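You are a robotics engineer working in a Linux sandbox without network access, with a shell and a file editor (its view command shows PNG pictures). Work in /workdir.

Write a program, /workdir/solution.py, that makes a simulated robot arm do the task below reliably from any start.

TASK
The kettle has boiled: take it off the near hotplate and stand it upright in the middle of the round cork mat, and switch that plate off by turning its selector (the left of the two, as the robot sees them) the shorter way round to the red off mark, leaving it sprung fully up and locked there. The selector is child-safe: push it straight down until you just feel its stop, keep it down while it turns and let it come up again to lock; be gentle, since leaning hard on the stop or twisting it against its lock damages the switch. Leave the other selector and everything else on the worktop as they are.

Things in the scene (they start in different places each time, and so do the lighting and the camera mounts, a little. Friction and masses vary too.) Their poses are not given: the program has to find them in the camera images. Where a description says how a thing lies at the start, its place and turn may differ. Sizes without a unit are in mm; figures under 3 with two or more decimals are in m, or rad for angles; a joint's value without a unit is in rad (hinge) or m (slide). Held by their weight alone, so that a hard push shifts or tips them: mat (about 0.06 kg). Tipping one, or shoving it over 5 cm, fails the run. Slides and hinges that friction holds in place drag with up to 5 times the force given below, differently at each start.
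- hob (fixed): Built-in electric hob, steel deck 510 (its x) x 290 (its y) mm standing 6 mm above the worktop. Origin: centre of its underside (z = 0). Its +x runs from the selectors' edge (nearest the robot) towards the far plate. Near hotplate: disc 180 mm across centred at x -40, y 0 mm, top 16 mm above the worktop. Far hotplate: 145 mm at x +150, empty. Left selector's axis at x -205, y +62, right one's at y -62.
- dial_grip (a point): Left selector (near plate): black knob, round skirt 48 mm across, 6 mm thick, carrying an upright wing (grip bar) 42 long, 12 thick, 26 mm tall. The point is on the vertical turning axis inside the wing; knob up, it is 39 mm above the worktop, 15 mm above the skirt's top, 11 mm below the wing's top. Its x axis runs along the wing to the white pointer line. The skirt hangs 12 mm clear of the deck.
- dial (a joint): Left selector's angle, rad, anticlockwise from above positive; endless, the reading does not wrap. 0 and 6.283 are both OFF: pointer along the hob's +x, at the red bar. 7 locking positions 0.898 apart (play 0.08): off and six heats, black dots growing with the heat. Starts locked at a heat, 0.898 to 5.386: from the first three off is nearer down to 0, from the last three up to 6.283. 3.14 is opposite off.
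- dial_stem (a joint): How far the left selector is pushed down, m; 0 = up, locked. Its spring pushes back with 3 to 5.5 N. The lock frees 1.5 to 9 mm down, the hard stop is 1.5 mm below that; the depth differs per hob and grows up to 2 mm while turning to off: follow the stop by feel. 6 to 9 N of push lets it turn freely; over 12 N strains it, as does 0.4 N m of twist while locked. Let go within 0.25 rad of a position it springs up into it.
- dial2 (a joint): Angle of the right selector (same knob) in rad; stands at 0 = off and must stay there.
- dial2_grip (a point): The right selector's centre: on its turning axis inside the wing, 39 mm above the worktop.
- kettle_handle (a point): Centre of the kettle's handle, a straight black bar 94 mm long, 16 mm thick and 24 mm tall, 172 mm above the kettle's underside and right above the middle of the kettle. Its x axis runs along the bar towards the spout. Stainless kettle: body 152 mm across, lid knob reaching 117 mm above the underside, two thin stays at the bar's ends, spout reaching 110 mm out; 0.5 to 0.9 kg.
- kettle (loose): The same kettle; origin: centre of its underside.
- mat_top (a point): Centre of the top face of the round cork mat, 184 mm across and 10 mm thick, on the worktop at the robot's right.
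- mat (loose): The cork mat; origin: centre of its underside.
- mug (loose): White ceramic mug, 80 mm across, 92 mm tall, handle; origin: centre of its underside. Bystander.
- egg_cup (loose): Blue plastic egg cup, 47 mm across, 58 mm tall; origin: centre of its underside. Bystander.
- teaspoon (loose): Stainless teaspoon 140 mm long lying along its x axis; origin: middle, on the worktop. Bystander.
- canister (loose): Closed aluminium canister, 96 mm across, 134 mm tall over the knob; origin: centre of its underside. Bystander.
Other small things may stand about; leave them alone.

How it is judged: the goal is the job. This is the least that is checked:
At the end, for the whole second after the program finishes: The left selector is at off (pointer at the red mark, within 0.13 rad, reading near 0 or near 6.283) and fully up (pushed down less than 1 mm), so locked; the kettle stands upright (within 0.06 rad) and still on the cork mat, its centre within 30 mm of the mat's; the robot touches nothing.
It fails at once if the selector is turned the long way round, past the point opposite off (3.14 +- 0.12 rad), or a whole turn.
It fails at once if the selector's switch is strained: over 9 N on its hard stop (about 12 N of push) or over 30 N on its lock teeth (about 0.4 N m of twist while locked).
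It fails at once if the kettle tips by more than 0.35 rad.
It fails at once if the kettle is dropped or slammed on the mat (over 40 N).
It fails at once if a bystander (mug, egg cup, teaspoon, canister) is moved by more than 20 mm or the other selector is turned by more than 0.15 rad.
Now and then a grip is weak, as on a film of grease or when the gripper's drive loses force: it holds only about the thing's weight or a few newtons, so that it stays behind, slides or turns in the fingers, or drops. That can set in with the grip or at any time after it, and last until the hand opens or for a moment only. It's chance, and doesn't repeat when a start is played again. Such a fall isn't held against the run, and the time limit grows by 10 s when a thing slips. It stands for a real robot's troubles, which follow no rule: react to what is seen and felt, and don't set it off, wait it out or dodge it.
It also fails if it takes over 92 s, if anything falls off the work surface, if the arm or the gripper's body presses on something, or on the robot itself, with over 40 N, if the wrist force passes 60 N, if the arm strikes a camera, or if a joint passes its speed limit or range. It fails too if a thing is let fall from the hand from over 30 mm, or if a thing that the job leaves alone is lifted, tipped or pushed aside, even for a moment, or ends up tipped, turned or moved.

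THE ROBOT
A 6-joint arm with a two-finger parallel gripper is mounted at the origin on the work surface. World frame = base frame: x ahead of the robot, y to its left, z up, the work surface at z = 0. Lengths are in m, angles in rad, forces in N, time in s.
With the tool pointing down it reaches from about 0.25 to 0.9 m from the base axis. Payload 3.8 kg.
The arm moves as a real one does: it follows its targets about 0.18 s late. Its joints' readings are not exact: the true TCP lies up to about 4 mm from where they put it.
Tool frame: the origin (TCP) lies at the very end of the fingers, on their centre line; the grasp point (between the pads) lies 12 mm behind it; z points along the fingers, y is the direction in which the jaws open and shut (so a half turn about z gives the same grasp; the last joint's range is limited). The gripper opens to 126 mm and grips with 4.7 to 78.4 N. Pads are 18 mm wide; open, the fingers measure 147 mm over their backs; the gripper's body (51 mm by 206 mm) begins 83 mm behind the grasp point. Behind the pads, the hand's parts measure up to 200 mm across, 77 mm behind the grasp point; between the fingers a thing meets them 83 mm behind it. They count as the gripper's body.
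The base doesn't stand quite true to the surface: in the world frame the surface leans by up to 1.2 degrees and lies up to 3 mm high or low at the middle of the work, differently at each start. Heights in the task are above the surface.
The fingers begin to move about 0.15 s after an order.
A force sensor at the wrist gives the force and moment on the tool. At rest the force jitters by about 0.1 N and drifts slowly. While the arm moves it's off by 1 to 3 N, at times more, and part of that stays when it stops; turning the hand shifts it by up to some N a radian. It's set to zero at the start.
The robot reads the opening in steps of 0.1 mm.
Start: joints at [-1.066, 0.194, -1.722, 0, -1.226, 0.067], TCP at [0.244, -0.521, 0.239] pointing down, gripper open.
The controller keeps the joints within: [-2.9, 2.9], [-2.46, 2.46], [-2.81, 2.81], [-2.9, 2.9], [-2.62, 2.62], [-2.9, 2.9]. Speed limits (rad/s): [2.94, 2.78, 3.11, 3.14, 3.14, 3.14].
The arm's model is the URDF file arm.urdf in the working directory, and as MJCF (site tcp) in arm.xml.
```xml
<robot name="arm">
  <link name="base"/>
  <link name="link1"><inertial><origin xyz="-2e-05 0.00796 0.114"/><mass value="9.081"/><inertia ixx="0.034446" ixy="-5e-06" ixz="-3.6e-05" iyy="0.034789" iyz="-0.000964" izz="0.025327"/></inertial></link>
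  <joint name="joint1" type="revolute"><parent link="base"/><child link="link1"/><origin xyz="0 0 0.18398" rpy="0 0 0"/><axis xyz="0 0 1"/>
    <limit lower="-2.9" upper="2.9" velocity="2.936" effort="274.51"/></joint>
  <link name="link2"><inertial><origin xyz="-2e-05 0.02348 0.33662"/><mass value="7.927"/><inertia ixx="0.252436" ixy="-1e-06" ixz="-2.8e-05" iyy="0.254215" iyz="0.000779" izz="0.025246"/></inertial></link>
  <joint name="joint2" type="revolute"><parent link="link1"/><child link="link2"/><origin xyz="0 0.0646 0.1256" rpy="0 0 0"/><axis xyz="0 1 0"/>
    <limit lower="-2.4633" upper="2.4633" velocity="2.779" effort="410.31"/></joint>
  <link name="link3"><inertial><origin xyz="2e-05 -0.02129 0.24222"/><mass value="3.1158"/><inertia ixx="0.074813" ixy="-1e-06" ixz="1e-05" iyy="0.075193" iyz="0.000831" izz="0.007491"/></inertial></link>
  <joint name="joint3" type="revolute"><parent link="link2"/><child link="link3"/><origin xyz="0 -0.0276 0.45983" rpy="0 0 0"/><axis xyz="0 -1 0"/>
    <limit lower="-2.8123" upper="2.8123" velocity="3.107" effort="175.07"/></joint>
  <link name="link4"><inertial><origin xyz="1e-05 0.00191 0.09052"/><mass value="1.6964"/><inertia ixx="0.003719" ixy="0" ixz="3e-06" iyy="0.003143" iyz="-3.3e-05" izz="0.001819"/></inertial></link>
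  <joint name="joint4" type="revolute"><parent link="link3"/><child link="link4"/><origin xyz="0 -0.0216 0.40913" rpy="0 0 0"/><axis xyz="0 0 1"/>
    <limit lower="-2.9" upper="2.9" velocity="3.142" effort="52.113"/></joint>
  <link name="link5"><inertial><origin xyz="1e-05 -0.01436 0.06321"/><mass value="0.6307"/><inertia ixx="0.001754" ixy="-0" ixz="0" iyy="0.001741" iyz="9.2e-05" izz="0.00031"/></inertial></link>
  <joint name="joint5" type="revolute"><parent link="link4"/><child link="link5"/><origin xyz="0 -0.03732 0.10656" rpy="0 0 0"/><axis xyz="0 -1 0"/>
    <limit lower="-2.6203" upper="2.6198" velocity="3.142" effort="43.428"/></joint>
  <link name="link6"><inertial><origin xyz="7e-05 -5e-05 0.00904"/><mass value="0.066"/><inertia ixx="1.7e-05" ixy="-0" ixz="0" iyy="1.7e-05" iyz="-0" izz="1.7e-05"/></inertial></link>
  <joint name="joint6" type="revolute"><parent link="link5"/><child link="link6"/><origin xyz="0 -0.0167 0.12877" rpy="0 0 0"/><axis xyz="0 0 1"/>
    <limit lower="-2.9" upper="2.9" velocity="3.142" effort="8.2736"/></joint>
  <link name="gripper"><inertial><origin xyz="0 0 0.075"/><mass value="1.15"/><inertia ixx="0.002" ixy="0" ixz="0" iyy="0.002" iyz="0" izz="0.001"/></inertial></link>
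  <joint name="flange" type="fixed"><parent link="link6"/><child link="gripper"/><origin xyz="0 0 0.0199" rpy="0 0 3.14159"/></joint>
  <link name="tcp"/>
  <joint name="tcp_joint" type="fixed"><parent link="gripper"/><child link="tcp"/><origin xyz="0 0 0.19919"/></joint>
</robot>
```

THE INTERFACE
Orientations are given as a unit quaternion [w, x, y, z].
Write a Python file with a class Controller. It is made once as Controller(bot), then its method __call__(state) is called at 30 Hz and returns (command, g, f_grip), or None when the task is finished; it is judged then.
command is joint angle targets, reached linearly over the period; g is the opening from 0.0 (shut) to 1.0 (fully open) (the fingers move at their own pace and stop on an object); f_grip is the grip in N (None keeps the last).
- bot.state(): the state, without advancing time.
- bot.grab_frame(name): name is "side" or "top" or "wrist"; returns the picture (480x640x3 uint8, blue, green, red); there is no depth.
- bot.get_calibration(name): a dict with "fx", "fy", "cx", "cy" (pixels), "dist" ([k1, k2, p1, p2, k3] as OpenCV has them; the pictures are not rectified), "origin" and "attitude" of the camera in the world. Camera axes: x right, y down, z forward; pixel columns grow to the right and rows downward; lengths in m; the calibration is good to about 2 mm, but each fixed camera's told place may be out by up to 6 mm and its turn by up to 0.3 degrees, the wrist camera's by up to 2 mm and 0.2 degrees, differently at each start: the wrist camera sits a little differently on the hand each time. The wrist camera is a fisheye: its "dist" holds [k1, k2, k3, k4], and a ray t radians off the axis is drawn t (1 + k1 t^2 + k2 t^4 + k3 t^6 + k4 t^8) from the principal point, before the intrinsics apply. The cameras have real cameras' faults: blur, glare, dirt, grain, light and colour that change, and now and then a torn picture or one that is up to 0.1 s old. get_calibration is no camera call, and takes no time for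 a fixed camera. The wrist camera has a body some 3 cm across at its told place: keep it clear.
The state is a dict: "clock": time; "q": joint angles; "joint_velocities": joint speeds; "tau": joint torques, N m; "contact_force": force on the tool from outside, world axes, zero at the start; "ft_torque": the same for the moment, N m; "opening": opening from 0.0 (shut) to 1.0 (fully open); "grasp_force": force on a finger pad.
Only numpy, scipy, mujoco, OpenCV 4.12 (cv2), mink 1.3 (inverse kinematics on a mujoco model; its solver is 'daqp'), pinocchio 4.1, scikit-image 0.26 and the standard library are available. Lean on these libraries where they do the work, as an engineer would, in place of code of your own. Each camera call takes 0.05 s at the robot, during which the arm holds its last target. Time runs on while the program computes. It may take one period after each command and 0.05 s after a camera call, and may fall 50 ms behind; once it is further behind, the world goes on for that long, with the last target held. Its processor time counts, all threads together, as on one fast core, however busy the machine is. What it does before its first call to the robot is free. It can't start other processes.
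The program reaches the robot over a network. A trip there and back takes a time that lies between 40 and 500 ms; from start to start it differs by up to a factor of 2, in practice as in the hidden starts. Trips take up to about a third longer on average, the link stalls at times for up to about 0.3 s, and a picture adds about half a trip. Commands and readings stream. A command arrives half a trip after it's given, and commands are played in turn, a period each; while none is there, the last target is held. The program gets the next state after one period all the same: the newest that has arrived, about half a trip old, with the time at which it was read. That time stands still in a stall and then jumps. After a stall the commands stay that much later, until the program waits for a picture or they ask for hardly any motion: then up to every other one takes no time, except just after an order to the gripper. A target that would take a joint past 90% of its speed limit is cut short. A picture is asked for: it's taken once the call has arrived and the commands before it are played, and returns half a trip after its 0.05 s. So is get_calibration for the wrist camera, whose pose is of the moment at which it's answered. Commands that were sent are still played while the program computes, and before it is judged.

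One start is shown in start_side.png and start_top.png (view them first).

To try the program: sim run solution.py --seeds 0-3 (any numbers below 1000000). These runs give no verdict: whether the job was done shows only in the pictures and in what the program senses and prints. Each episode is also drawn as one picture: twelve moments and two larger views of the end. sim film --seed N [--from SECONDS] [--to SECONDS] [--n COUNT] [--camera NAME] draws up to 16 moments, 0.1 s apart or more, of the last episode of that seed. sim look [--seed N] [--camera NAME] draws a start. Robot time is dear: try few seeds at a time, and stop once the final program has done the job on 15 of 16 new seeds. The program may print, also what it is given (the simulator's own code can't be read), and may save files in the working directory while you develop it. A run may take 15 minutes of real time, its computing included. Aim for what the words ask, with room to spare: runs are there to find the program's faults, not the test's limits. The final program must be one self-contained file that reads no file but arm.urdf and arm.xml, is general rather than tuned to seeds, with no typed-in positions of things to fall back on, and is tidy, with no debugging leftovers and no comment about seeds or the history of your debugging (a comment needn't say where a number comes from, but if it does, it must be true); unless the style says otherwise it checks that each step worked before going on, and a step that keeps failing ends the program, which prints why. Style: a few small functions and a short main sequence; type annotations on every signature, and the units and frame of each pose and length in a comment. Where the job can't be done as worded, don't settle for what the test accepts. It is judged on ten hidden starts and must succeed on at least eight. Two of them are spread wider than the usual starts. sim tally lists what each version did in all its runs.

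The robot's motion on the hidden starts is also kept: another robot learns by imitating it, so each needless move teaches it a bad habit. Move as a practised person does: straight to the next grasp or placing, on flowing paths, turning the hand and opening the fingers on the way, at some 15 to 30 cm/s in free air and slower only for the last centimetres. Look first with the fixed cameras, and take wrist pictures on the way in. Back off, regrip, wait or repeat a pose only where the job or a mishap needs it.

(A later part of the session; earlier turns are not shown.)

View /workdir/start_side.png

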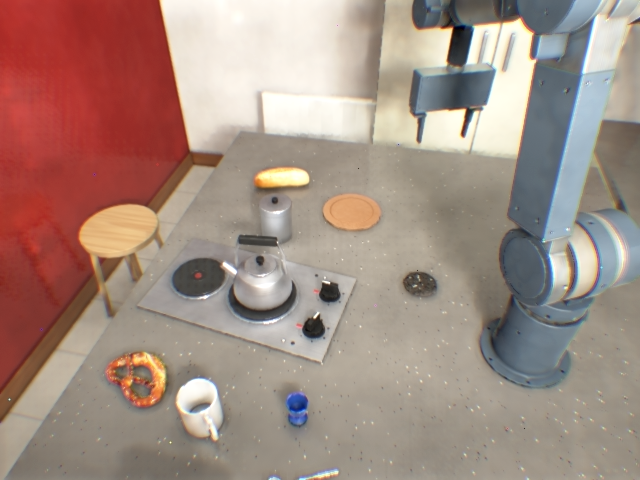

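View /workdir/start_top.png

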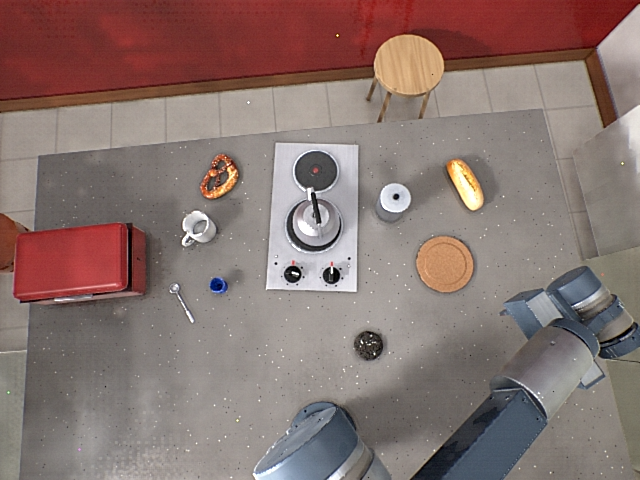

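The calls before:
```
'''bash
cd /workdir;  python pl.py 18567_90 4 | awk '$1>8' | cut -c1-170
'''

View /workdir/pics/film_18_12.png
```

```text
8.03 carry_kettle/move [ 552.35 -165.18  231.00    0.04] [43.43 99.04  2.65 -0.00] [-0.45 -0.14 -5.21] [-0.02  0.06  0.02] 15.6 54.9 L0.0 b0
8.16 carry_kettle/move [ 537.65 -198.04  231.00    0.04] [ 44.56 101.21   2.81  -0.00] [-0.78  0.28 -5.50] [-0.02 -0.01 -0.01] 15.6 54.9 L0.0 b0
8.30 carry_kettle/move [ 523.13 -230.53  230.70    0.04] [43.41 98.93  3.13 -0.00] [-0.21 -1.10 -5.22] [ 0.01 -0.05 -0.01] 15.6 54.9 L0.0 b0
8.43 carry_kettle/move [ 511.20 -257.21  226.06    0.04] [40.60 92.89  7.79 -0.00] [ 0.06 -0.43 -4.32] [-0.02 -0.05  0.02] 15.6 54.9 L0.0 b0
8.57 carry_kettle/move [ 505.37 -270.25  215.56    0.04] [31.72 73.22 18.32 -0.00] [-0.31 -0.40 -5.27] [-0.02 -0.04  0.00] 15.6 54.9 L0.0 b0
8.70 carry_kettle/move [ 504.33 -272.57  207.58    0.04] [18.60 43.57 25.74 -0.00] [-0.21 -0.70 -4.19] [-0.09  0.03 -0.00] 15.6 54.9 L0.0 b0
8.83 carry_kettle/move [ 504.33 -272.58  206.01    0.04] [ 7.41 17.19 25.10 -0.00] [-0.77 -1.02 -4.34] [-0.20  0.08  0.02] 15.6 54.9 L0.0 b0
8.97 set_kettle_down/_l/look/wait [ 504.33 -272.58  206.00    0.04] [ 2.11  3.01 16.96 -0.00] [-0.64 -1.53 -4.16] [-0.21  0.00  0.01] 15.6 54.9 L0.0 b0
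9.10 set_kettle_down/_l/look/wait [ 504.33 -272.58  206.00    0.04] [-0.63  0.72  5.11 -0.00] [-0.07 -0.63 -5.10] [-0.00  0.03  0.00] 15.6 54.9 L0.0 b0
9.57 set_kettle_down/move [ 504.33 -272.58  205.36    0.04] [0.28 0.30 1.18 0.00] [-0.16 -0.50 -4.58] [ 0.02 -0.03 -0.01] 15.6 54.9 L0.0 b0
9.71 set_kettle_down/move [ 504.33 -272.58  200.05    0.04] [0.33 0.28 6.49 0.00] [-0.39 -0.45 -4.71] [ 0.02 -0.03 -0.00] 15.6 54.9 L0.0 b0
9.84 set_kettle_down/move [ 504.33 -272.58  194.78    0.04] [ 0.33  0.27 11.49  0.00] [-0.15 -0.22 -4.77] [ 0.01 -0.02  0.01] 15.6 54.9 L0.0 b0
9.97 set_kettle_down/creep [ 504.33 -272.58  193.95    0.04] [ 0.61  0.15 10.88  0.00] [-0.24  0.21 -4.41] [-0.01 -0.05  0.01] 15.6 54.9 L0.0 b0
10.11 set_kettle_down/creep [ 504.33 -272.58  193.15    0.04] [0.37 0.26 6.80 0.00] [-0.38 -0.16 -5.11] [-0.03 -0.04  0.01] 15.6 54.9 L0.0 b0
10.24 set_kettle_down/creep [ 504.33 -272.58  192.35    0.04] [-0.47  0.48  2.51  0.00] [ 0.15  0.09 -5.60] [ 0.00 -0.01  0.00] 15.6 54.9 L0.0 b0
10.38 set_kettle_down/creep [ 504.33 -272.58  191.55    0.04] [-0.36 -0.10  2.11 -0.00] [-0.38 -0.13 -4.77] [-0.02 -0.04  0.00] 15.6 54.9 L0.0 b0
10.51 set_kettle_down/creep [ 504.33 -272.58  190.75    0.04] [ 0.05 -0.32  2.64 -0.00] [-0.38 -0.30 -4.67] [-0.00 -0.04  0.00] 15.6 54.9 L0.0 b0
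10.63 set_kettle_down/creep [ 504.33 -272.58  189.95    0.04] [-0.04 -0.28  2.65 -0.00] [-0.28 -0.11 -4.77] [-0.00 -0.03  0.02] 15.6 54.9 L0.0 b0
10.78 set_kettle_down/creep [ 504.33 -272.58  189.15    0.04] [-0.12 -0.24  2.45 -0.00] [-0.43 -0.25 -4.66] [ 0.02 -0.05  0.01] 15.6 54.9 L0.0 b0
10.91 set_kettle_down/creep [ 504.33 -272.58  188.35    0.04] [-0.12 -0.24  2.43 -0.00] [-0.51 -0.62 -4.78] [ 0.02 -0.05  0.02] 15.6 54.9 L0.0 b0
11.03 set_kettle_down/creep [ 504.33 -272.58  187.55    0.04] [-0.12 -0.24  2.47 -0.00] [-0.49 -0.50 -4.68] [-0.00 -0.05  0.02] 15.6 54.9 L0.0 b0
11.18 set_kettle_down/creep [ 504.33 -272.58  186.75    0.04] [-0.13 -0.24  2.42 -0.00] [-0.52 -0.41 -5.04] [ 0.01 -0.06  0.01] 15.6 54.9 L0.0 b0
11.31 set_kettle_down/creep [ 504.33 -272.58  185.95    0.04] [-0.13 -0.24  2.41 -0.00] [-0.67 -0.39 -4.79] [ 0.02 -0.05  0.01] 15.6 54.9 L0.0 b0
11.44 set_kettle_down/creep [ 504.33 -272.58  185.15    0.04] [-0.13 -0.24  2.41 -0.00] [-0.45 -0.63 -4.48] [ 0.01 -0.04  0.00] 15.6 54.9 L0.0 b0
11.57 set_kettle_down/creep [ 504.33 -272.58  184.35    0.04] [-0.13 -0.24  2.46 -0.00] [-0.05 -0.11 -4.34] [-0.00 -0.03  0.01] 15.6 54.9 L0.0 b0
11.71 set_kettle_down/creep [ 504.33 -272.58  183.55    0.04] [-0.13 -0.24  2.41 -0.00] [-0.19  0.26 -4.60] [-0.00 -0.04  0.02] 15.6 54.9 L0.0 b0
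11.84 set_kettle_down/creep [ 504.33 -272.58  182.75    0.04] [-0.13 -0.23  2.41 -0.00] [-0.49 -0.19 -4.54] [ 0.00 -0.03  0.01] 15.6 54.9 L0.0 b0
11.97 set_kettle_down/creep [ 504.33 -272.58  181.95    0.04] [-0.13 -0.24  2.41 -0.00] [-0.07  0.13 -4.48] [ 0.01 -0.04  0.01] 15.6 54.9 L0.0 b0
12.11 set_kettle_down/creep [ 504.33 -272.58  181.15    0.04] [-0.13 -0.24  2.41 -0.00] [-0.31 -0.12 -4.86] [-0.01 -0.03  0.01] 15.6 54.9 L0.0 b0
12.24 set_kettle_down/creep [ 504.33 -272.58  180.35    0.04] [-0.13 -0.24  2.41 -0.00] [-0.09 -0.41 -5.01] [ 0.00 -0.03  0.00] 15.6 54.9 L0.0 b0
12.38 set_kettle_down/creep [ 504.33 -272.58  179.55    0.04] [-0.13 -0.24  2.41 -0.00] [-0.36 -0.26 -5.14] [-0.01 -0.03  0.01] 15.6 54.9 L0.0 b0
12.51 set_kettle_down/creep [ 504.33 -272.58  178.75    0.04] [-0.13 -0.24  2.41 -0.00] [-0.22 -0.02 -4.71] [ 0.01 -0.02  0.01] 15.6 54.9 L0.0 b0
12.64 set_kettle_down/creep [ 504.33 -272.58  177.95    0.04] [-0.13 -0.24  2.41 -0.00] [-0.61  0.19 -5.23] [-0.03 -0.04  0.01] 15.6 54.9 L0.0 b0
12.78 set_kettle_down/creep [ 504.33 -272.58  177.15    0.04] [-0.13 -0.24  2.41 -0.00] [-0.53  0.20 -4.66] [-0.03 -0.03  0.02] 15.6 54.9 L0.0 b0
12.88 set_kettle_down/creep [ 504.33 -272.58  176.55    0.04] [-0.13 -0.24  2.41 -0.00] [-0.33  0.43 -4.62] [-0.03 -0.05  0.01] 15.6 54.9 L0.0 b1
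13.04 set_kettle_down/creep [ 504.33 -272.58  176.15    0.04] [-0.13 -0.24  1.81 -0.00] [-0.07  0.33 -4.68] [-0.03 -0.05  0.02] 15.6 54.9 L0.0 b0
13.18 set_kettle_down/creep [ 504.33 -272.58  175.35    0.04] [-0.17 -0.22  1.92 -0.00] [-0.30  0.43 -4.75] [-0.02 -0.04  0.01] 15.6 54.9 L0.0 b0
13.31 set_kettle_down/creep [ 504.33 -272.58  174.55    0.04] [-0.12 -0.24  2.20 -0.00] [-0.48  0.26 -4.76] [-0.02 -0.05  0.03] 15.6 54.9 L0.0 b0
13.44 set_kettle_down/creep [ 504.33 -272.58  173.75    0.04] [-0.10 -0.25  2.37 -0.00] [-0.44  0.23 -4.57] [-0.02 -0.05  0.02] 15.6 54.9 L0.0 b0
13.57 set_kettle_down/creep [ 504.33 -272.58  172.95    0.04] [-0.13 -0.24  2.39 -0.00] [-0.40 -0.30 -4.61] [ 0.01 -0.05  0.03] 15.6 54.9 L0.0 b0
13.70 set_kettle_down/creep [ 504.33 -272.58  172.15    0.04] [-0.14 -0.24  2.45 -0.00] [-0.72 -0.31 -4.57] [-0.01 -0.05  0.01] 15.6 54.9 L0.0 b0
13.84 set_kettle_down/creep [ 504.33 -272.58  171.35    0.04] [-0.13 -0.24  2.41 -0.00] [-0.27  0.12 -4.46] [-0.01 -0.04  0.01] 15.6 54.9 L0.0 b0
13.97 set_kettle_down/creep [ 504.33 -272.58  170.55    0.04] [-0.13 -0.24  2.41 -0.00] [-0.06 -0.12 -4.59] [ 0.01 -0.03  0.01] 15.6 54.9 L0.0 b0
14.11 set_kettle_down/creep [ 504.33 -272.58  169.75    0.04] [-0.13 -0.24  2.41 -0.00] [ 0.12 -0.08 -4.30] [ 0.01 -0.03  0.00] 15.6 54.9 L0.0 b0
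14.24 set_kettle_down/creep [ 504.33 -272.58  168.95    0.04] [-0.13 -0.24  2.41 -0.00] [-0.07 -0.16 -4.73] [-0.01 -0.04  0.00] 15.6 54.9 L0.0 b0
14.38 set_kettle_down/creep [ 504.33 -272.58  168.15    0.04] [-0.13 -0.24  2.41 -0.00] [-0.39 -0.11 -4.43] [ 0.01 -0.03  0.01] 15.6 54.9 L0.0 b0
14.51 set_kettle_down/creep [ 504.33 -272.58  167.35    0.04] [-0.13 -0.24  2.41 -0.00] [-0.42 -0.17 -4.55] [-0.00 -0.04  0.01] 15.6 54.9 L0.0 b0
14.64 set_kettle_down/creep [ 504.33 -272.58  166.55    0.04] [-0.13 -0.24  2.41 -0.00] [-0.08  0.14 -4.59] [-0.00 -0.02  0.01] 15.6 54.9 L0.0 b0
14.78 set_kettle_down/creep [ 504.33 -272.58  165.75    0.04] [-0.13 -0.24  2.41 -0.00] [-0.29 -0.25 -4.77] [-0.01 -0.02  0.00] 15.6 54.9 L0.0 b0
14.91 set_kettle_down/creep [ 504.33 -272.58  164.95    0.04] [-0.07 -0.12  2.41 -0.00] [-0.41 -0.19 -4.68] [-0.03 -0.02  0.02] 15.6 54.9 L0.0 b0
15.04 wait [ 504.33 -272.58  165.75    0.04] [0.22 0.01 1.53 0.00] [-3.12 -3.01  5.90] [-0.53  0.60 -0.01] 15.6 54.9 L0.0 b0
15.18 move [ 504.33 -272.58  165.78    0.04] [ 0.23 -0.04  1.46  0.00] [-6.24 -3.61 14.20] [-0.67  1.19 -0.00] 15.6 54.9 L0.0 b0
15.30 move [ 504.33 -272.58  168.16    0.04] [ 0.14 -0.14 -0.96  0.00] [-6.84 -0.83 16.13] [ 0.01  1.34 -0.03] 15.6 54.9 L0.0 b0
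15.44 move [ 504.33 -272.58  179.99    0.04] [  0.69  -0.32 -13.65   0.00] [0.03 0.47 0.12] [-0.01 -0.01  0.00] 32.9 0.0 L0.0 b0
15.57 move [ 504.21 -271.14  201.50    0.05] [  0.51  -1.63 -35.60  -0.00] [-0.09  0.18  0.34] [ 0.00 -0.03  0.02] 61.8 0.0 L0.0 b0
15.71 move [ 503.30 -259.80  219.58    0.08] [  1.09 -12.82 -53.66  -0.03] [ 0.60 -0.87  0.34] [-0.04 -0.13  0.02] 69.5 0.0 L0.0 b0
15.84 move [ 501.15 -233.04  226.37    0.15] [ -1.26 -37.53 -53.62  -0.10] [-1.61 -0.05 -1.29] [ 0.01 -0.00  0.02] 69.9 0.0 L0.0 b0
15.97 move [ 498.35 -198.27  226.08    0.24] [  4.66 -71.63 -28.98  -0.19] [ 0.71 -0.39  0.42] [-0.07 -0.03  0.00] 69.9 0.0 L0.0 b0
16.11 move [ 495.61 -164.22  219.60    0.33] [  9.60 -95.23  -0.74  -0.25] [ 0.01 -0.96  0.36] [-0.06  0.03 -0.00] 69.9 0.0 L0.0 b0
16.24 move [ 493.06 -132.45  205.04    0.41] [  12.96 -102.15   24.54   -0.26] [-0.13 -0.29  1.54] [-0.02 -0.02 -0.01] 69.9 0.0 L0.0 b0
16.38 move [ 490.59 -101.81  186.48    0.49] [ 10.81 -98.41  42.74  -0.26] [ 0.71 -0.07  0.81] [ 0.00 -0.03  0.00] 69.9 0.0 L0.0 b0
16.51 move [488.14 -71.27 167.59   0.57] [  8.94 -94.50  55.43  -0.25] [-0.14  0.28  0.50] [ 0.04 -0.03  0.02] 69.9 0.0 L0.0 b0
16.63 move [485.68 -40.72 148.69   0.65] [  9.25 -94.98  61.80  -0.25] [0.15 0.69 0.45] [ 0.02 -0.00 -0.00] 69.9 0.0 L0.0 b0
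16.77 move [483.22 -10.18 129.79   0.73] [  8.77 -92.66  61.59  -0.24] [-0.52 -0.56  0.01] [0.01 0.01 0.01] 69.9 0.0 L0.0 b0
16.91 move [480.77  20.36 110.89   0.82] [  9.24 -92.68  63.75  -0.24] [-0.26 -0.10  0.29] [ 0.01  0.02 -0.01] 69.9 0.0 L0.0 b0
17.04 move [478.42  49.60  92.80   0.89] [ 10.17 -91.32  65.24  -0.24] [ 0.57 -1.57  0.57] [0.03 0.00 0.01] 69.9 0.0 L0.0 b0
17.18 move [476.76  70.22  80.04   0.95] [  9.65 -81.26  59.07  -0.21] [ 0.17 -0.13  0.25] [-0.00  0.00 -0.00] 69.9 0.0 L0.0 b0
17.31 move [476.15  77.72  75.40   0.97] [  7.96 -58.12  44.67  -0.15] [-0.12  0.90 -0.37] [ 0.00 -0.00  0.00] 69.9 0.0 L0.0 b0
17.44 move [476.10  78.38  75.00   0.97] [  5.54 -30.06  27.27  -0.08] [-0.99  0.62  0.23] [ 0.03 -0.02  0.02] 69.9 0.0 L0.0 b0
17.57 sight_dial/_l/look/wait [476.10  78.38  75.00   0.97] [ 3.52 -9.36 14.07 -0.03] [-0.10  1.15 -0.16] [ 0.09 -0.00  0.03] 69.9 0.0 L0.0 b0
17.71 sight_dial/_l/look/wait [476.10  78.38  75.00   0.97] [ 1.75 -1.12  5.70 -0.00] [-0.20  0.03  0.00] [0.05 0.01 0.01] 69.9 0.0 L0.0 b0
18.24 push_dial/move [476.48  78.79  74.29   0.97] [-0.16 -0.86  1.02 -0.00] [-0.31  0.32 -0.07] [ 0.00 -0.03  0.01] 69.9 0.0 L0.0 b0
18.38 push_dial/move [479.01  81.56  69.10   0.97] [-2.77 -3.65  6.04 -0.00] [-0.31  0.04  0.11] [-0.00  0.00  0.00] 69.9 0.0 L0.0 b0
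18.51 push_dial/move [483.05  85.98  57.75   0.97] [-6.79 -8.06 17.28 -0.01] [-0.34  0.19  0.01] [-0.00 -0.01  0.00] 68.4 0.0 L0.0 b0
18.64 push_dial/move [485.32  88.46  44.28   0.97] [-8.91 -9.61 29.17 -0.01] [ 0.21 -0.48  0.54] [ 0.01  0.01 -0.02] 43.9 0.0 L0.0 b0
18.77 push_dial/move [485.60  88.76  34.06   0.98] [-9.05 -7.55 32.22 -0.00] [-0.44 -0.13  0.45] [ 0.00 -0.01  0.02] 23.9 0.0 L0.0 b0
18.91 push_dial/move [485.60  88.76  29.65   0.98] [-5.56 -3.63 25.23  0.00] [-0.39 -0.12  0.29] [ 0.03 -0.02  0.00] 22.1 0.0 L0.0 b0
19.04 push_dial/move [485.60  88.76  29.07   0.98] [-1.90 -0.89 13.74  0.00] [ 0.28  0.43 -0.23] [ 0.02 -0.02  0.02] 22.1 0.0 L0.0 b0
19.18 push_dial/creep [485.60  88.76  28.40   0.98] [-0.20 -0.14  5.68  0.00] [-0.02  0.33 -0.24] [-0.01 -0.00 -0.01] 22.1 0.0 L0.0 b0
19.30 push_dial/creep [485.60  88.76  27.73   0.98] [1.01 0.18 3.06 0.00] [-0.14  0.01  0.34] [-0.00 -0.01 -0.00] 22.1 0.0 L0.0 b0
19.44 push_dial/creep [485.60  88.76  27.07   0.98] [1.87 0.41 3.20 0.00] [-0.14 -0.02  0.54] [0.01 0.01 0.00] 22.1 0.0 L0.0 b0
19.57 push_dial/creep [485.60  88.76  26.40   0.98] [2.21 0.50 3.43 0.00] [-0.37 -0.09  0.21] [-0.02 -0.01  0.01] 22.1 0.0 L0.0 b0
19.70 push_dial/creep [485.60  88.76  25.73   0.98] [2.19 0.49 3.31 0.00] [0.29 0.07 0.24] [ 0.01 -0.01 -0.00] 22.1 0.0 L0.0 b0
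19.84 push_dial/creep [485.60  88.76  25.07   0.98] [0.78 0.12 2.43 0.00] [ 0.08  0.06 -0.06] [-0.00 -0.00 -0.00] 22.1 0.0 L0.0 b0
19.98 push_dial/creep [485.60  88.76  24.40   0.98] [ 0.27 -0.01  2.12  0.00] [-0.27 -0.02 -0.13] [-0.00  0.00  0.01] 22.1 0.0 L0.0 b0
20.11 push_dial/creep [485.60  88.76  23.73   0.98] [ 0.22 -0.03  2.09  0.00] [-0.39  0.24  0.36] [-0.01 -0.00  0.00] 22.1 0.0 L0.0 b0
20.24 push_dial/creep [485.60  88.76  23.07   0.98] [ 0.14 -0.05  2.04  0.00] [0.44 0.26 0.45] [-0.01  0.02 -0.02] 22.1 0.0 L0.0 b0
20.38 push_dial/creep [485.60  88.76  22.40   0.98] [ 0.09 -0.07  2.02  0.00] [ 0.13 -0.21  1.16] [-0.06 -0.02 -0.01] 22.1 0.6 L0.0 b0
20.50 push_dial/wait [485.60  88.76  22.23   0.98] [ 0.17 -0.04  1.71  0.00] [-0.27  0.01  3.29] [-0.10  0.13 -0.00] 22.1 1.5 L0.6 b0
20.64 push_dial/wait [485.60  88.76  22.23   0.98] [ 0.25 -0.02  1.06  0.00] [-0.94  0.49  3.39] [-0.07  0.21 -0.01] 21.9 1.6 L0.3 b0
20.77 push_dial/wait [485.60  88.76  22.23   0.98] [ 0.25 -0.02  0.34  0.00] [-0.45  0.10  3.53] [-0.07  0.02 -0.01] 21.9 1.7 L0.3 b0
20.91 push_dial/wait [485.60  88.76  22.23   0.98] [0.59 0.04 0.13 0.00] [ 1.24 -2.15  3.43] [-0.56 -0.38 -0.00] 12.1 10.7 L0.2 b0
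21.03 push_dial/creep [485.60  88.76  22.08   0.98] [0.59 0.04 0.28 0.00] [ 1.36 -1.97  3.51] [-0.54 -0.42  0.00] 12.1 10.7 L0.0 b0
21.18 push_dial/creep [485.60  88.76  21.88   0.98] [0.59 0.04 0.48 0.00] [ 1.28 -1.86  3.40] [-0.54 -0.42  0.01] 12.1 10.7 L-0.1 b0
21.31 push_dial/creep [485.60  88.76  21.68   0.98] [0.58 0.04 0.68 0.00] [ 1.38 -1.76  3.31] [-0.54 -0.41  0.01] 12.1 10.7 L-0.1 b0
21.44 push_dial/creep [485.60  88.76  21.48   0.98] [0.59 0.04 0.88 0.00] [ 1.15 -2.05  3.30] [-0.54 -0.40  0.01] 12.1 10.7 L-0.1 b0
21.57 push_dial/creep [485.60  88.76  21.28   0.98] [0.55 0.04 0.94 0.00] [ 2.30 -1.99  3.31] [-0.50 -0.65  0.00] 12.1 10.8 L-0.0 b0
21.71 push_dial/creep [485.60  88.76  21.08   0.98] [ 0.43 -0.01  0.67  0.00] [ 5.78 -1.51  3.83] [-0.38 -1.43  0.01] 12.1 11.0 L0.4 b0
21.84 push_dial/creep [485.60  88.76  20.88   0.98] [ 0.39 -0.02  0.74  0.00] [ 6.84 -1.40  4.01] [-0.38 -1.70  0.02] 12.1 11.2 L0.4 b0
21.98 push_dial/creep [485.60  88.76  20.68   0.98] [ 0.43 -0.01  0.75  0.00] [ 6.02 -1.34  4.04] [-0.43 -1.45 -0.00] 12.1 11.2 L0.4 b0
22.11 push_dial/creep [485.60  88.76  20.48   0.98] [ 0.46 -0.00  0.76  0.00] [ 5.24 -1.56  3.79] [-0.49 -1.26 -0.01] 12.1 11.2 L0.3 b0
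22.24 push_dial/creep [485.60  88.76  20.28   0.98] [ 0.42 -0.01  0.79  0.00] [ 6.42 -1.34  3.93] [-0.44 -1.56  0.00] 12.1 11.3 L0.4 b0
22.38 push_dial/creep [485.60  88.76  20.08   0.98] [ 0.46 -0.00  0.80  0.00] [ 5.35 -1.49  3.97] [-0.49 -1.36 -0.00] 12.1 11.3 L0.3 b0
22.51 push_dial/creep [485.60  88.76  19.88   0.98] [0.48 0.00 0.80 0.00] [ 4.78 -2.14  3.61] [-0.53 -1.20  0.01] 12.1 11.3 L0.1 b0
22.64 push_dial/creep [485.60  88.76  19.68   0.98] [ 0.44 -0.01  0.84  0.00] [ 5.90 -1.86  3.95] [-0.49 -1.43  0.01] 12.1 11.3 L0.1 b0
22.77 push_dial/creep [485.60  88.76  19.48   0.98] [0.48 0.00 0.85 0.00] [ 4.82 -2.19  3.90] [-0.53 -1.24  0.02] 12.1 11.3 L0.1 b0
22.90 push_dial/creep [485.60  88.76  19.28   0.98] [0.49 0.01 0.89 0.00] [ 4.99 -2.40  4.04] [-0.56 -1.22  0.02] 12.1 11.3 L0.3 b0
23.04 push_dial/creep [485.60  88.76  19.08   0.98] [ 0.47 -0.00  0.89  0.00] [ 5.23 -2.29  4.42] [-0.54 -1.32  0.04] 12.1 11.3 L0.4 b0
23.18 push_dial/creep [485.60  88.76  18.88   0.98] [0.50 0.01 0.90 0.00] [ 4.28 -2.41  4.13] [-0.59 -1.15  0.01] 12.1 11.3 L0.3 b0
23.30 push_dial/creep [485.60  88.76  18.68   0.98] [0.49 0.00 0.95 0.00] [ 5.01 -2.77  4.33] [-0.58 -1.24  0.02] 12.1 11.3 L0.3 b0
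23.44 push_dial/creep [485.60  88.76  18.48   0.98] [0.50 0.01 0.94 0.00] [ 4.71 -2.56  4.11] [-0.59 -1.23  0.02] 12.1 11.3 L0.3 b0
23.57 push_dial/creep [485.60  88.76  18.28   0.98] [0.50 0.01 0.89 0.00] [ 4.82 -2.58  4.43] [-0.60 -1.22  0.03] 12.1 11.3 L0.4 b0
23.71 push_dial/creep [485.60  88.76  18.08   0.98] [0.49 0.00 0.81 0.00] [ 5.43 -2.42  4.07] [-0.63 -1.28  0.01] 12.1 11.3 L0.1 b0
23.83 push_dial/creep [485.60  88.76  17.88   0.98] [0.50 0.01 0.84 0.00] [ 5.28 -2.35  3.90] [-0.64 -1.25  0.00] 12.1 11.3 L-0.1 b0
23.98 push_dial/creep [485.60  88.76  17.68   0.98] [0.51 0.01 0.85 0.00] [ 5.33 -2.38  4.22] [-0.68 -1.21 -0.01] 12.1 11.3 L0.0 b0
24.11 push_dial/creep [485.60  88.76  17.48   0.98] [0.51 0.01 0.87 0.00] [ 5.13 -2.53  3.98] [-0.69 -1.18 -0.01] 12.1 11.4 L-0.1 b0
24.24 push_dial/creep [485.60  88.76  17.28   0.98] [0.52 0.01 0.88 0.00] [ 4.76 -2.47  4.29] [-0.71 -1.15 -0.01] 12.1 11.4 L-0.0 b0
24.38 push_dial/creep [485.60  88.76  17.08   0.98] [0.53 0.01 0.90 0.00] [ 4.97 -2.72  4.25] [-0.71 -1.13 -0.01] 12.1 11.4 L0.1 b0
24.51 push_dial/creep [485.60  88.76  16.88   0.98] [0.53 0.01 0.91 0.00] [ 4.93 -2.91  4.50] [-0.72 -1.10 -0.01] 12.1 11.4 L0.2 b0
24.64 push_dial/creep [485.60  88.76  16.68   0.98] [0.54 0.02 0.92 0.00] [ 4.73 -2.70  4.89] [-0.75 -1.06 -0.01] 12.1 11.4 L0.4 b0
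24.77 push_dial/creep [485.60  88.76  16.48   0.98] [0.55 0.02 0.94 0.00] [ 4.52 -2.78  5.00] [-0.76 -1.03  0.00] 12.1 11.4 L0.6 b0
24.91 push_dial/creep [485.60  88.76  16.28   0.98] [0.56 0.02 0.96 0.00] [ 4.56 -3.12  4.90] [-0.78 -1.00 -0.02] 12.1 11.4 L0.6 b0
25.04 push_dial/creep [485.60  88.76  16.08   0.98] [0.56 0.02 0.97 0.00] [ 4.41 -3.18  4.75] [-0.78 -0.97 -0.02] 12.1 11.4 L0.3 b0
25.18 push_dial/creep [485.60  88.76  15.88   0.98] [0.57 0.02 0.98 0.00] [ 4.00 -3.09  4.80] [-0.81 -0.98 -0.00] 12.1 11.4 L0.3 b0
25.30 push_dial/creep [485.60  88.76  15.68   0.98] [0.52 0.00 0.85 0.00] [ 5.34 -3.13  4.80] [-0.75 -1.31  0.01] 12.1 11.4 L0.3 b0
25.44 push_dial/creep [485.60  88.76  15.48   0.98] [0.53 0.01 0.86 0.00] [ 4.95 -3.14  4.69] [-0.76 -1.28 -0.00] 12.1 11.4 L0.1 b0
25.57 push_dial/creep [485.60  88.76  15.28   0.98] [0.54 0.01 0.88 0.00] [ 5.17 -3.08  4.92] [-0.79 -1.26  0.00] 12.1 11.4 L0.3 b0
25.71 push_dial/creep [485.60  88.76  15.08   0.98] [0.54 0.01 0.89 0.00] [ 4.73 -2.86  5.02] [-0.80 -1.22 -0.01] 12.1 11.4 L0.4 b0
25.83 push_dial/creep [485.60  88.76  14.88   0.98] [0.55 0.01 0.92 0.00] [ 4.77 -2.87  5.02] [-0.83 -1.21 -0.01] 12.1 11.5 L0.4 b0
25.98 push_dial/creep [485.60  88.76  14.68   0.98] [0.56 0.01 0.92 0.00] [ 4.43 -3.10  5.21] [-0.85 -1.18  0.00] 12.1 11.5 L0.4 b0
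26.11 push_dial/creep [485.60  88.76  14.48   0.98] [0.56 0.02 0.94 0.00] [ 4.67 -3.12  5.20] [-0.87 -1.14 -0.00] 12.1 11.5 L0.4 b0
26.23 push_dial/creep [485.60  88.76  14.28   0.98] [0.57 0.02 0.97 0.00] [ 4.58 -3.31  5.67] [-0.87 -1.11 -0.00] 12.1 11.5 L0.8 b0
26.38 push_dial [485.66  88.73  14.33   0.98] [0.52 0.05 0.76 0.00] [ 4.11 -3.91  7.28] [-0.93 -1.04 -0.01] 12.1 11.7 L2.0 b0
26.51 push_dial [485.73  88.67  14.47   0.98] [0.46 0.11 0.51 0.00] [ 3.92 -4.18  8.60] [-1.02 -0.98  0.00] 12.1 11.9 L3.4 b0
26.64 turn_dial [485.80  88.61  14.53   0.97] [0.40 0.16 0.35 0.00] [ 3.59 -4.46 10.27] [-1.05 -0.94  0.00] 12.1 12.0 L5.0 b0
26.77 turn_dial [485.86  88.55  14.52   0.95] [0.33 0.22 0.34 0.03] [ 3.54 -4.34 10.24] [-1.04 -0.95  0.02] 12.1 12.0 L5.2 b0
26.91 turn_dial [485.93  88.49  14.60   0.89] [0.26 0.28 0.26 0.08] [ 3.50 -4.74 10.22] [-1.05 -0.96  0.01] 12.1 12.0 L5.4 b0
27.04 turn_dial [485.99  88.43  14.68   0.83] [0.20 0.35 0.18 0.14] [ 4.16 -4.32 10.04] [-1.06 -0.97 -0.00] 12.1 12.0 L5.0 b0
27.18 turn_dial [486.06  88.36  14.71   0.77] [0.13 0.41 0.15 0.17] [ 3.96 -4.10  9.85] [-1.07 -0.99  0.00] 12.1 12.0 L4.9 b0
27.31 turn_dial [486.14  88.30  14.72   0.71] [0.06 0.47 0.14 0.18] [ 4.46 -4.64  8.93] [-1.09 -1.08  0.00] 12.1 11.9 L4.2 b0
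27.44 turn_dial [486.22  88.24  14.74   0.65] [-0.01  0.54  0.12  0.18] [ 4.31 -4.86  8.67] [-1.08 -1.16  0.03] 12.1 11.9 L4.0 b0
27.57 turn_dial [486.31  88.17  14.76   0.59] [-0.09  0.60  0.10  0.18] [ 4.27 -5.20  7.91] [-1.13 -1.23  0.02] 12.1 11.8 L3.4 b0
27.71 turn_dial [486.40  88.10  14.74   0.53] [-0.18  0.68  0.12  0.18] [ 4.67 -5.25  7.60] [-1.20 -1.30 -0.00] 12.1 11.7 L3.0 b0
27.84 turn_dial [486.50  88.02  14.72   0.47] [-0.28  0.75  0.14  0.18] [ 5.40 -5.15  7.26] [-1.25 -1.36  0.02] 12.1 11.7 L2.7 b0
27.98 turn_dial [486.61  87.93  14.71   0.41] [-0.38  0.83  0.16  0.18] [ 5.41 -6.00  7.29] [-1.31 -1.43  0.02] 12.1 11.6 L2.6 b0
28.11 turn_dial [486.73  87.84  14.67   0.35] [-0.49  0.92  0.19  0.18] [ 5.99 -6.02  6.74] [-1.39 -1.50  0.01] 12.1 11.5 L1.9 b0
28.24 turn_dial [486.85  87.75  14.64   0.29] [-0.61  1.02  0.22  0.18] [ 6.12 -6.59  6.64] [-1.48 -1.57  0.03] 12.1 11.4 L1.9 b0
28.38 turn_dial [486.97  87.64  14.60   0.23] [-0.74  1.12  0.25  0.18] [ 6.37 -7.05  6.43] [-1.58 -1.56  0.02] 12.1 11.7 L1.8 b0
28.50 turn_dial [487.09  87.53  14.57   0.17] [-0.86  1.23  0.29  0.19] [ 6.23 -7.12  6.17] [-1.64 -1.59  0.01] 12.1 11.6 L1.6 b0
28.64 turn_dial [487.24  87.40  14.66   0.12] [-1.12  1.31 -0.18  0.18] [ 8.05 -7.46 10.02] [-1.77 -1.94  0.02] 12.1 12.6 L4.6 b0
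28.77 turn_dial [487.41  87.27  14.80   0.08] [-1.31  1.43 -0.40  0.16] [ 8.92 -7.96 10.99] [-1.88 -2.01  0.00] 12.1 12.8 L5.7 b0
28.91 turn_dial [487.58  87.12  14.90   0.08] [-1.51  1.56 -0.56  0.10] [ 8.26 -8.49 11.49] [-1.95 -2.09  0.03] 12.1 13.0 L6.6 b0
29.03 turn_dial [487.75  86.97  14.95   0.08] [-1.70  1.71 -0.63  0.05] [ 8.26 -8.58 11.88] [-1.99 -2.05  0.03] 12.1 13.6 L6.8 b0
29.18 turn_dial [487.91  86.82  15.05   0.08] [-1.88  1.85 -0.74  0.02] [ 7.88 -8.94 11.50] [-2.02 -2.00  0.02] 12.1 13.8 L6.4 b0
29.31 wait [487.91  86.82  15.05   0.08] [-1.88  1.85 -0.74  0.01] [ 8.01 -8.58 11.23] [-2.02 -1.99  0.03] 12.1 13.7 L6.2 b0
29.44 move [487.91  86.82  15.08   0.08] [-1.88  1.85 -0.77  0.01] [ 7.94 -8.72 11.29] [-2.03 -2.00  0.02] 12.1 13.7 L6.4 b0
29.57 move [487.91  86.82  15.79   0.08] [-1.99  1.91 -1.52  0.01] [ 3.98 -0.46 10.81] [-0.25 -1.04  0.04] 12.9 6.1 L6.2 b0
29.71 move [487.91  86.82  18.39   0.08] [-2.44  2.51 -4.27  0.00] [-1.22  5.60 12.44] [1.10 0.06 0.00] 21.3 6.3 L7.6 b0
29.84 move [487.91  86.82  23.21   0.08] [-2.43  2.51 -9.09  0.00] [-1.16  5.33 12.68] [1.09 0.10 0.00] 21.8 6.2 L7.6 b0
29.98 move [487.90  86.82  32.57   0.08] [ -2.42   2.52 -18.45   0.00] [-1.09  5.63 12.39] [1.15 0.10 0.02] 21.9 6.2 L7.5 b0
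30.11 move [486.62  86.88  47.93   0.08] [ -1.49   2.34 -33.76   0.00] [ 2.17  3.68 11.70] [ 0.71 -0.57  0.02] 21.9 5.7 L6.8 b0
30.24 move [480.97  87.14  63.75   0.08] [  1.10   1.26 -47.41   0.00] [0.86 0.53 1.33] [ 0.11 -0.23  0.03] 21.9 1.0 L-0.6 b0
30.37 move [473.90  87.45  73.10   0.08] [  6.49   0.51 -48.07   0.00] [-0.08 -0.54  0.06] [ 0.04 -0.07  0.00] 22.1 0.0 L-2.8 b0
30.51 move [470.87  87.59  75.88   0.08] [ 11.95   1.03 -31.29   0.00] [-0.42  0.29  0.10] [ 0.00 -0.08  0.01] 22.1 0.0 L1.0 b0
30.64 sight_dial/_l/look/wait [470.65  87.60  76.07   0.08] [ 12.22   1.06 -12.44  -0.00] [-0.96 -0.41  0.38] [ 0.01 -0.01  0.02] 22.1 0.0 L5.0 b0
30.77 sight_dial/_l/look/wait [470.65  87.60  76.07   0.08] [ 8.84  0.17 -0.92 -0.00] [-0.45  0.14  0.68] [ 0.00 -0.02  0.02] 22.1 0.0 L8.0 b0
31.27  [470.65  87.60  76.07   0.08] [ 0.18  0.28 -0.13 -0.00] [-0.17 -0.08  0.22] [ 0.01 -0.01 -0.01] 22.1 0.0 L0.0 b0
```

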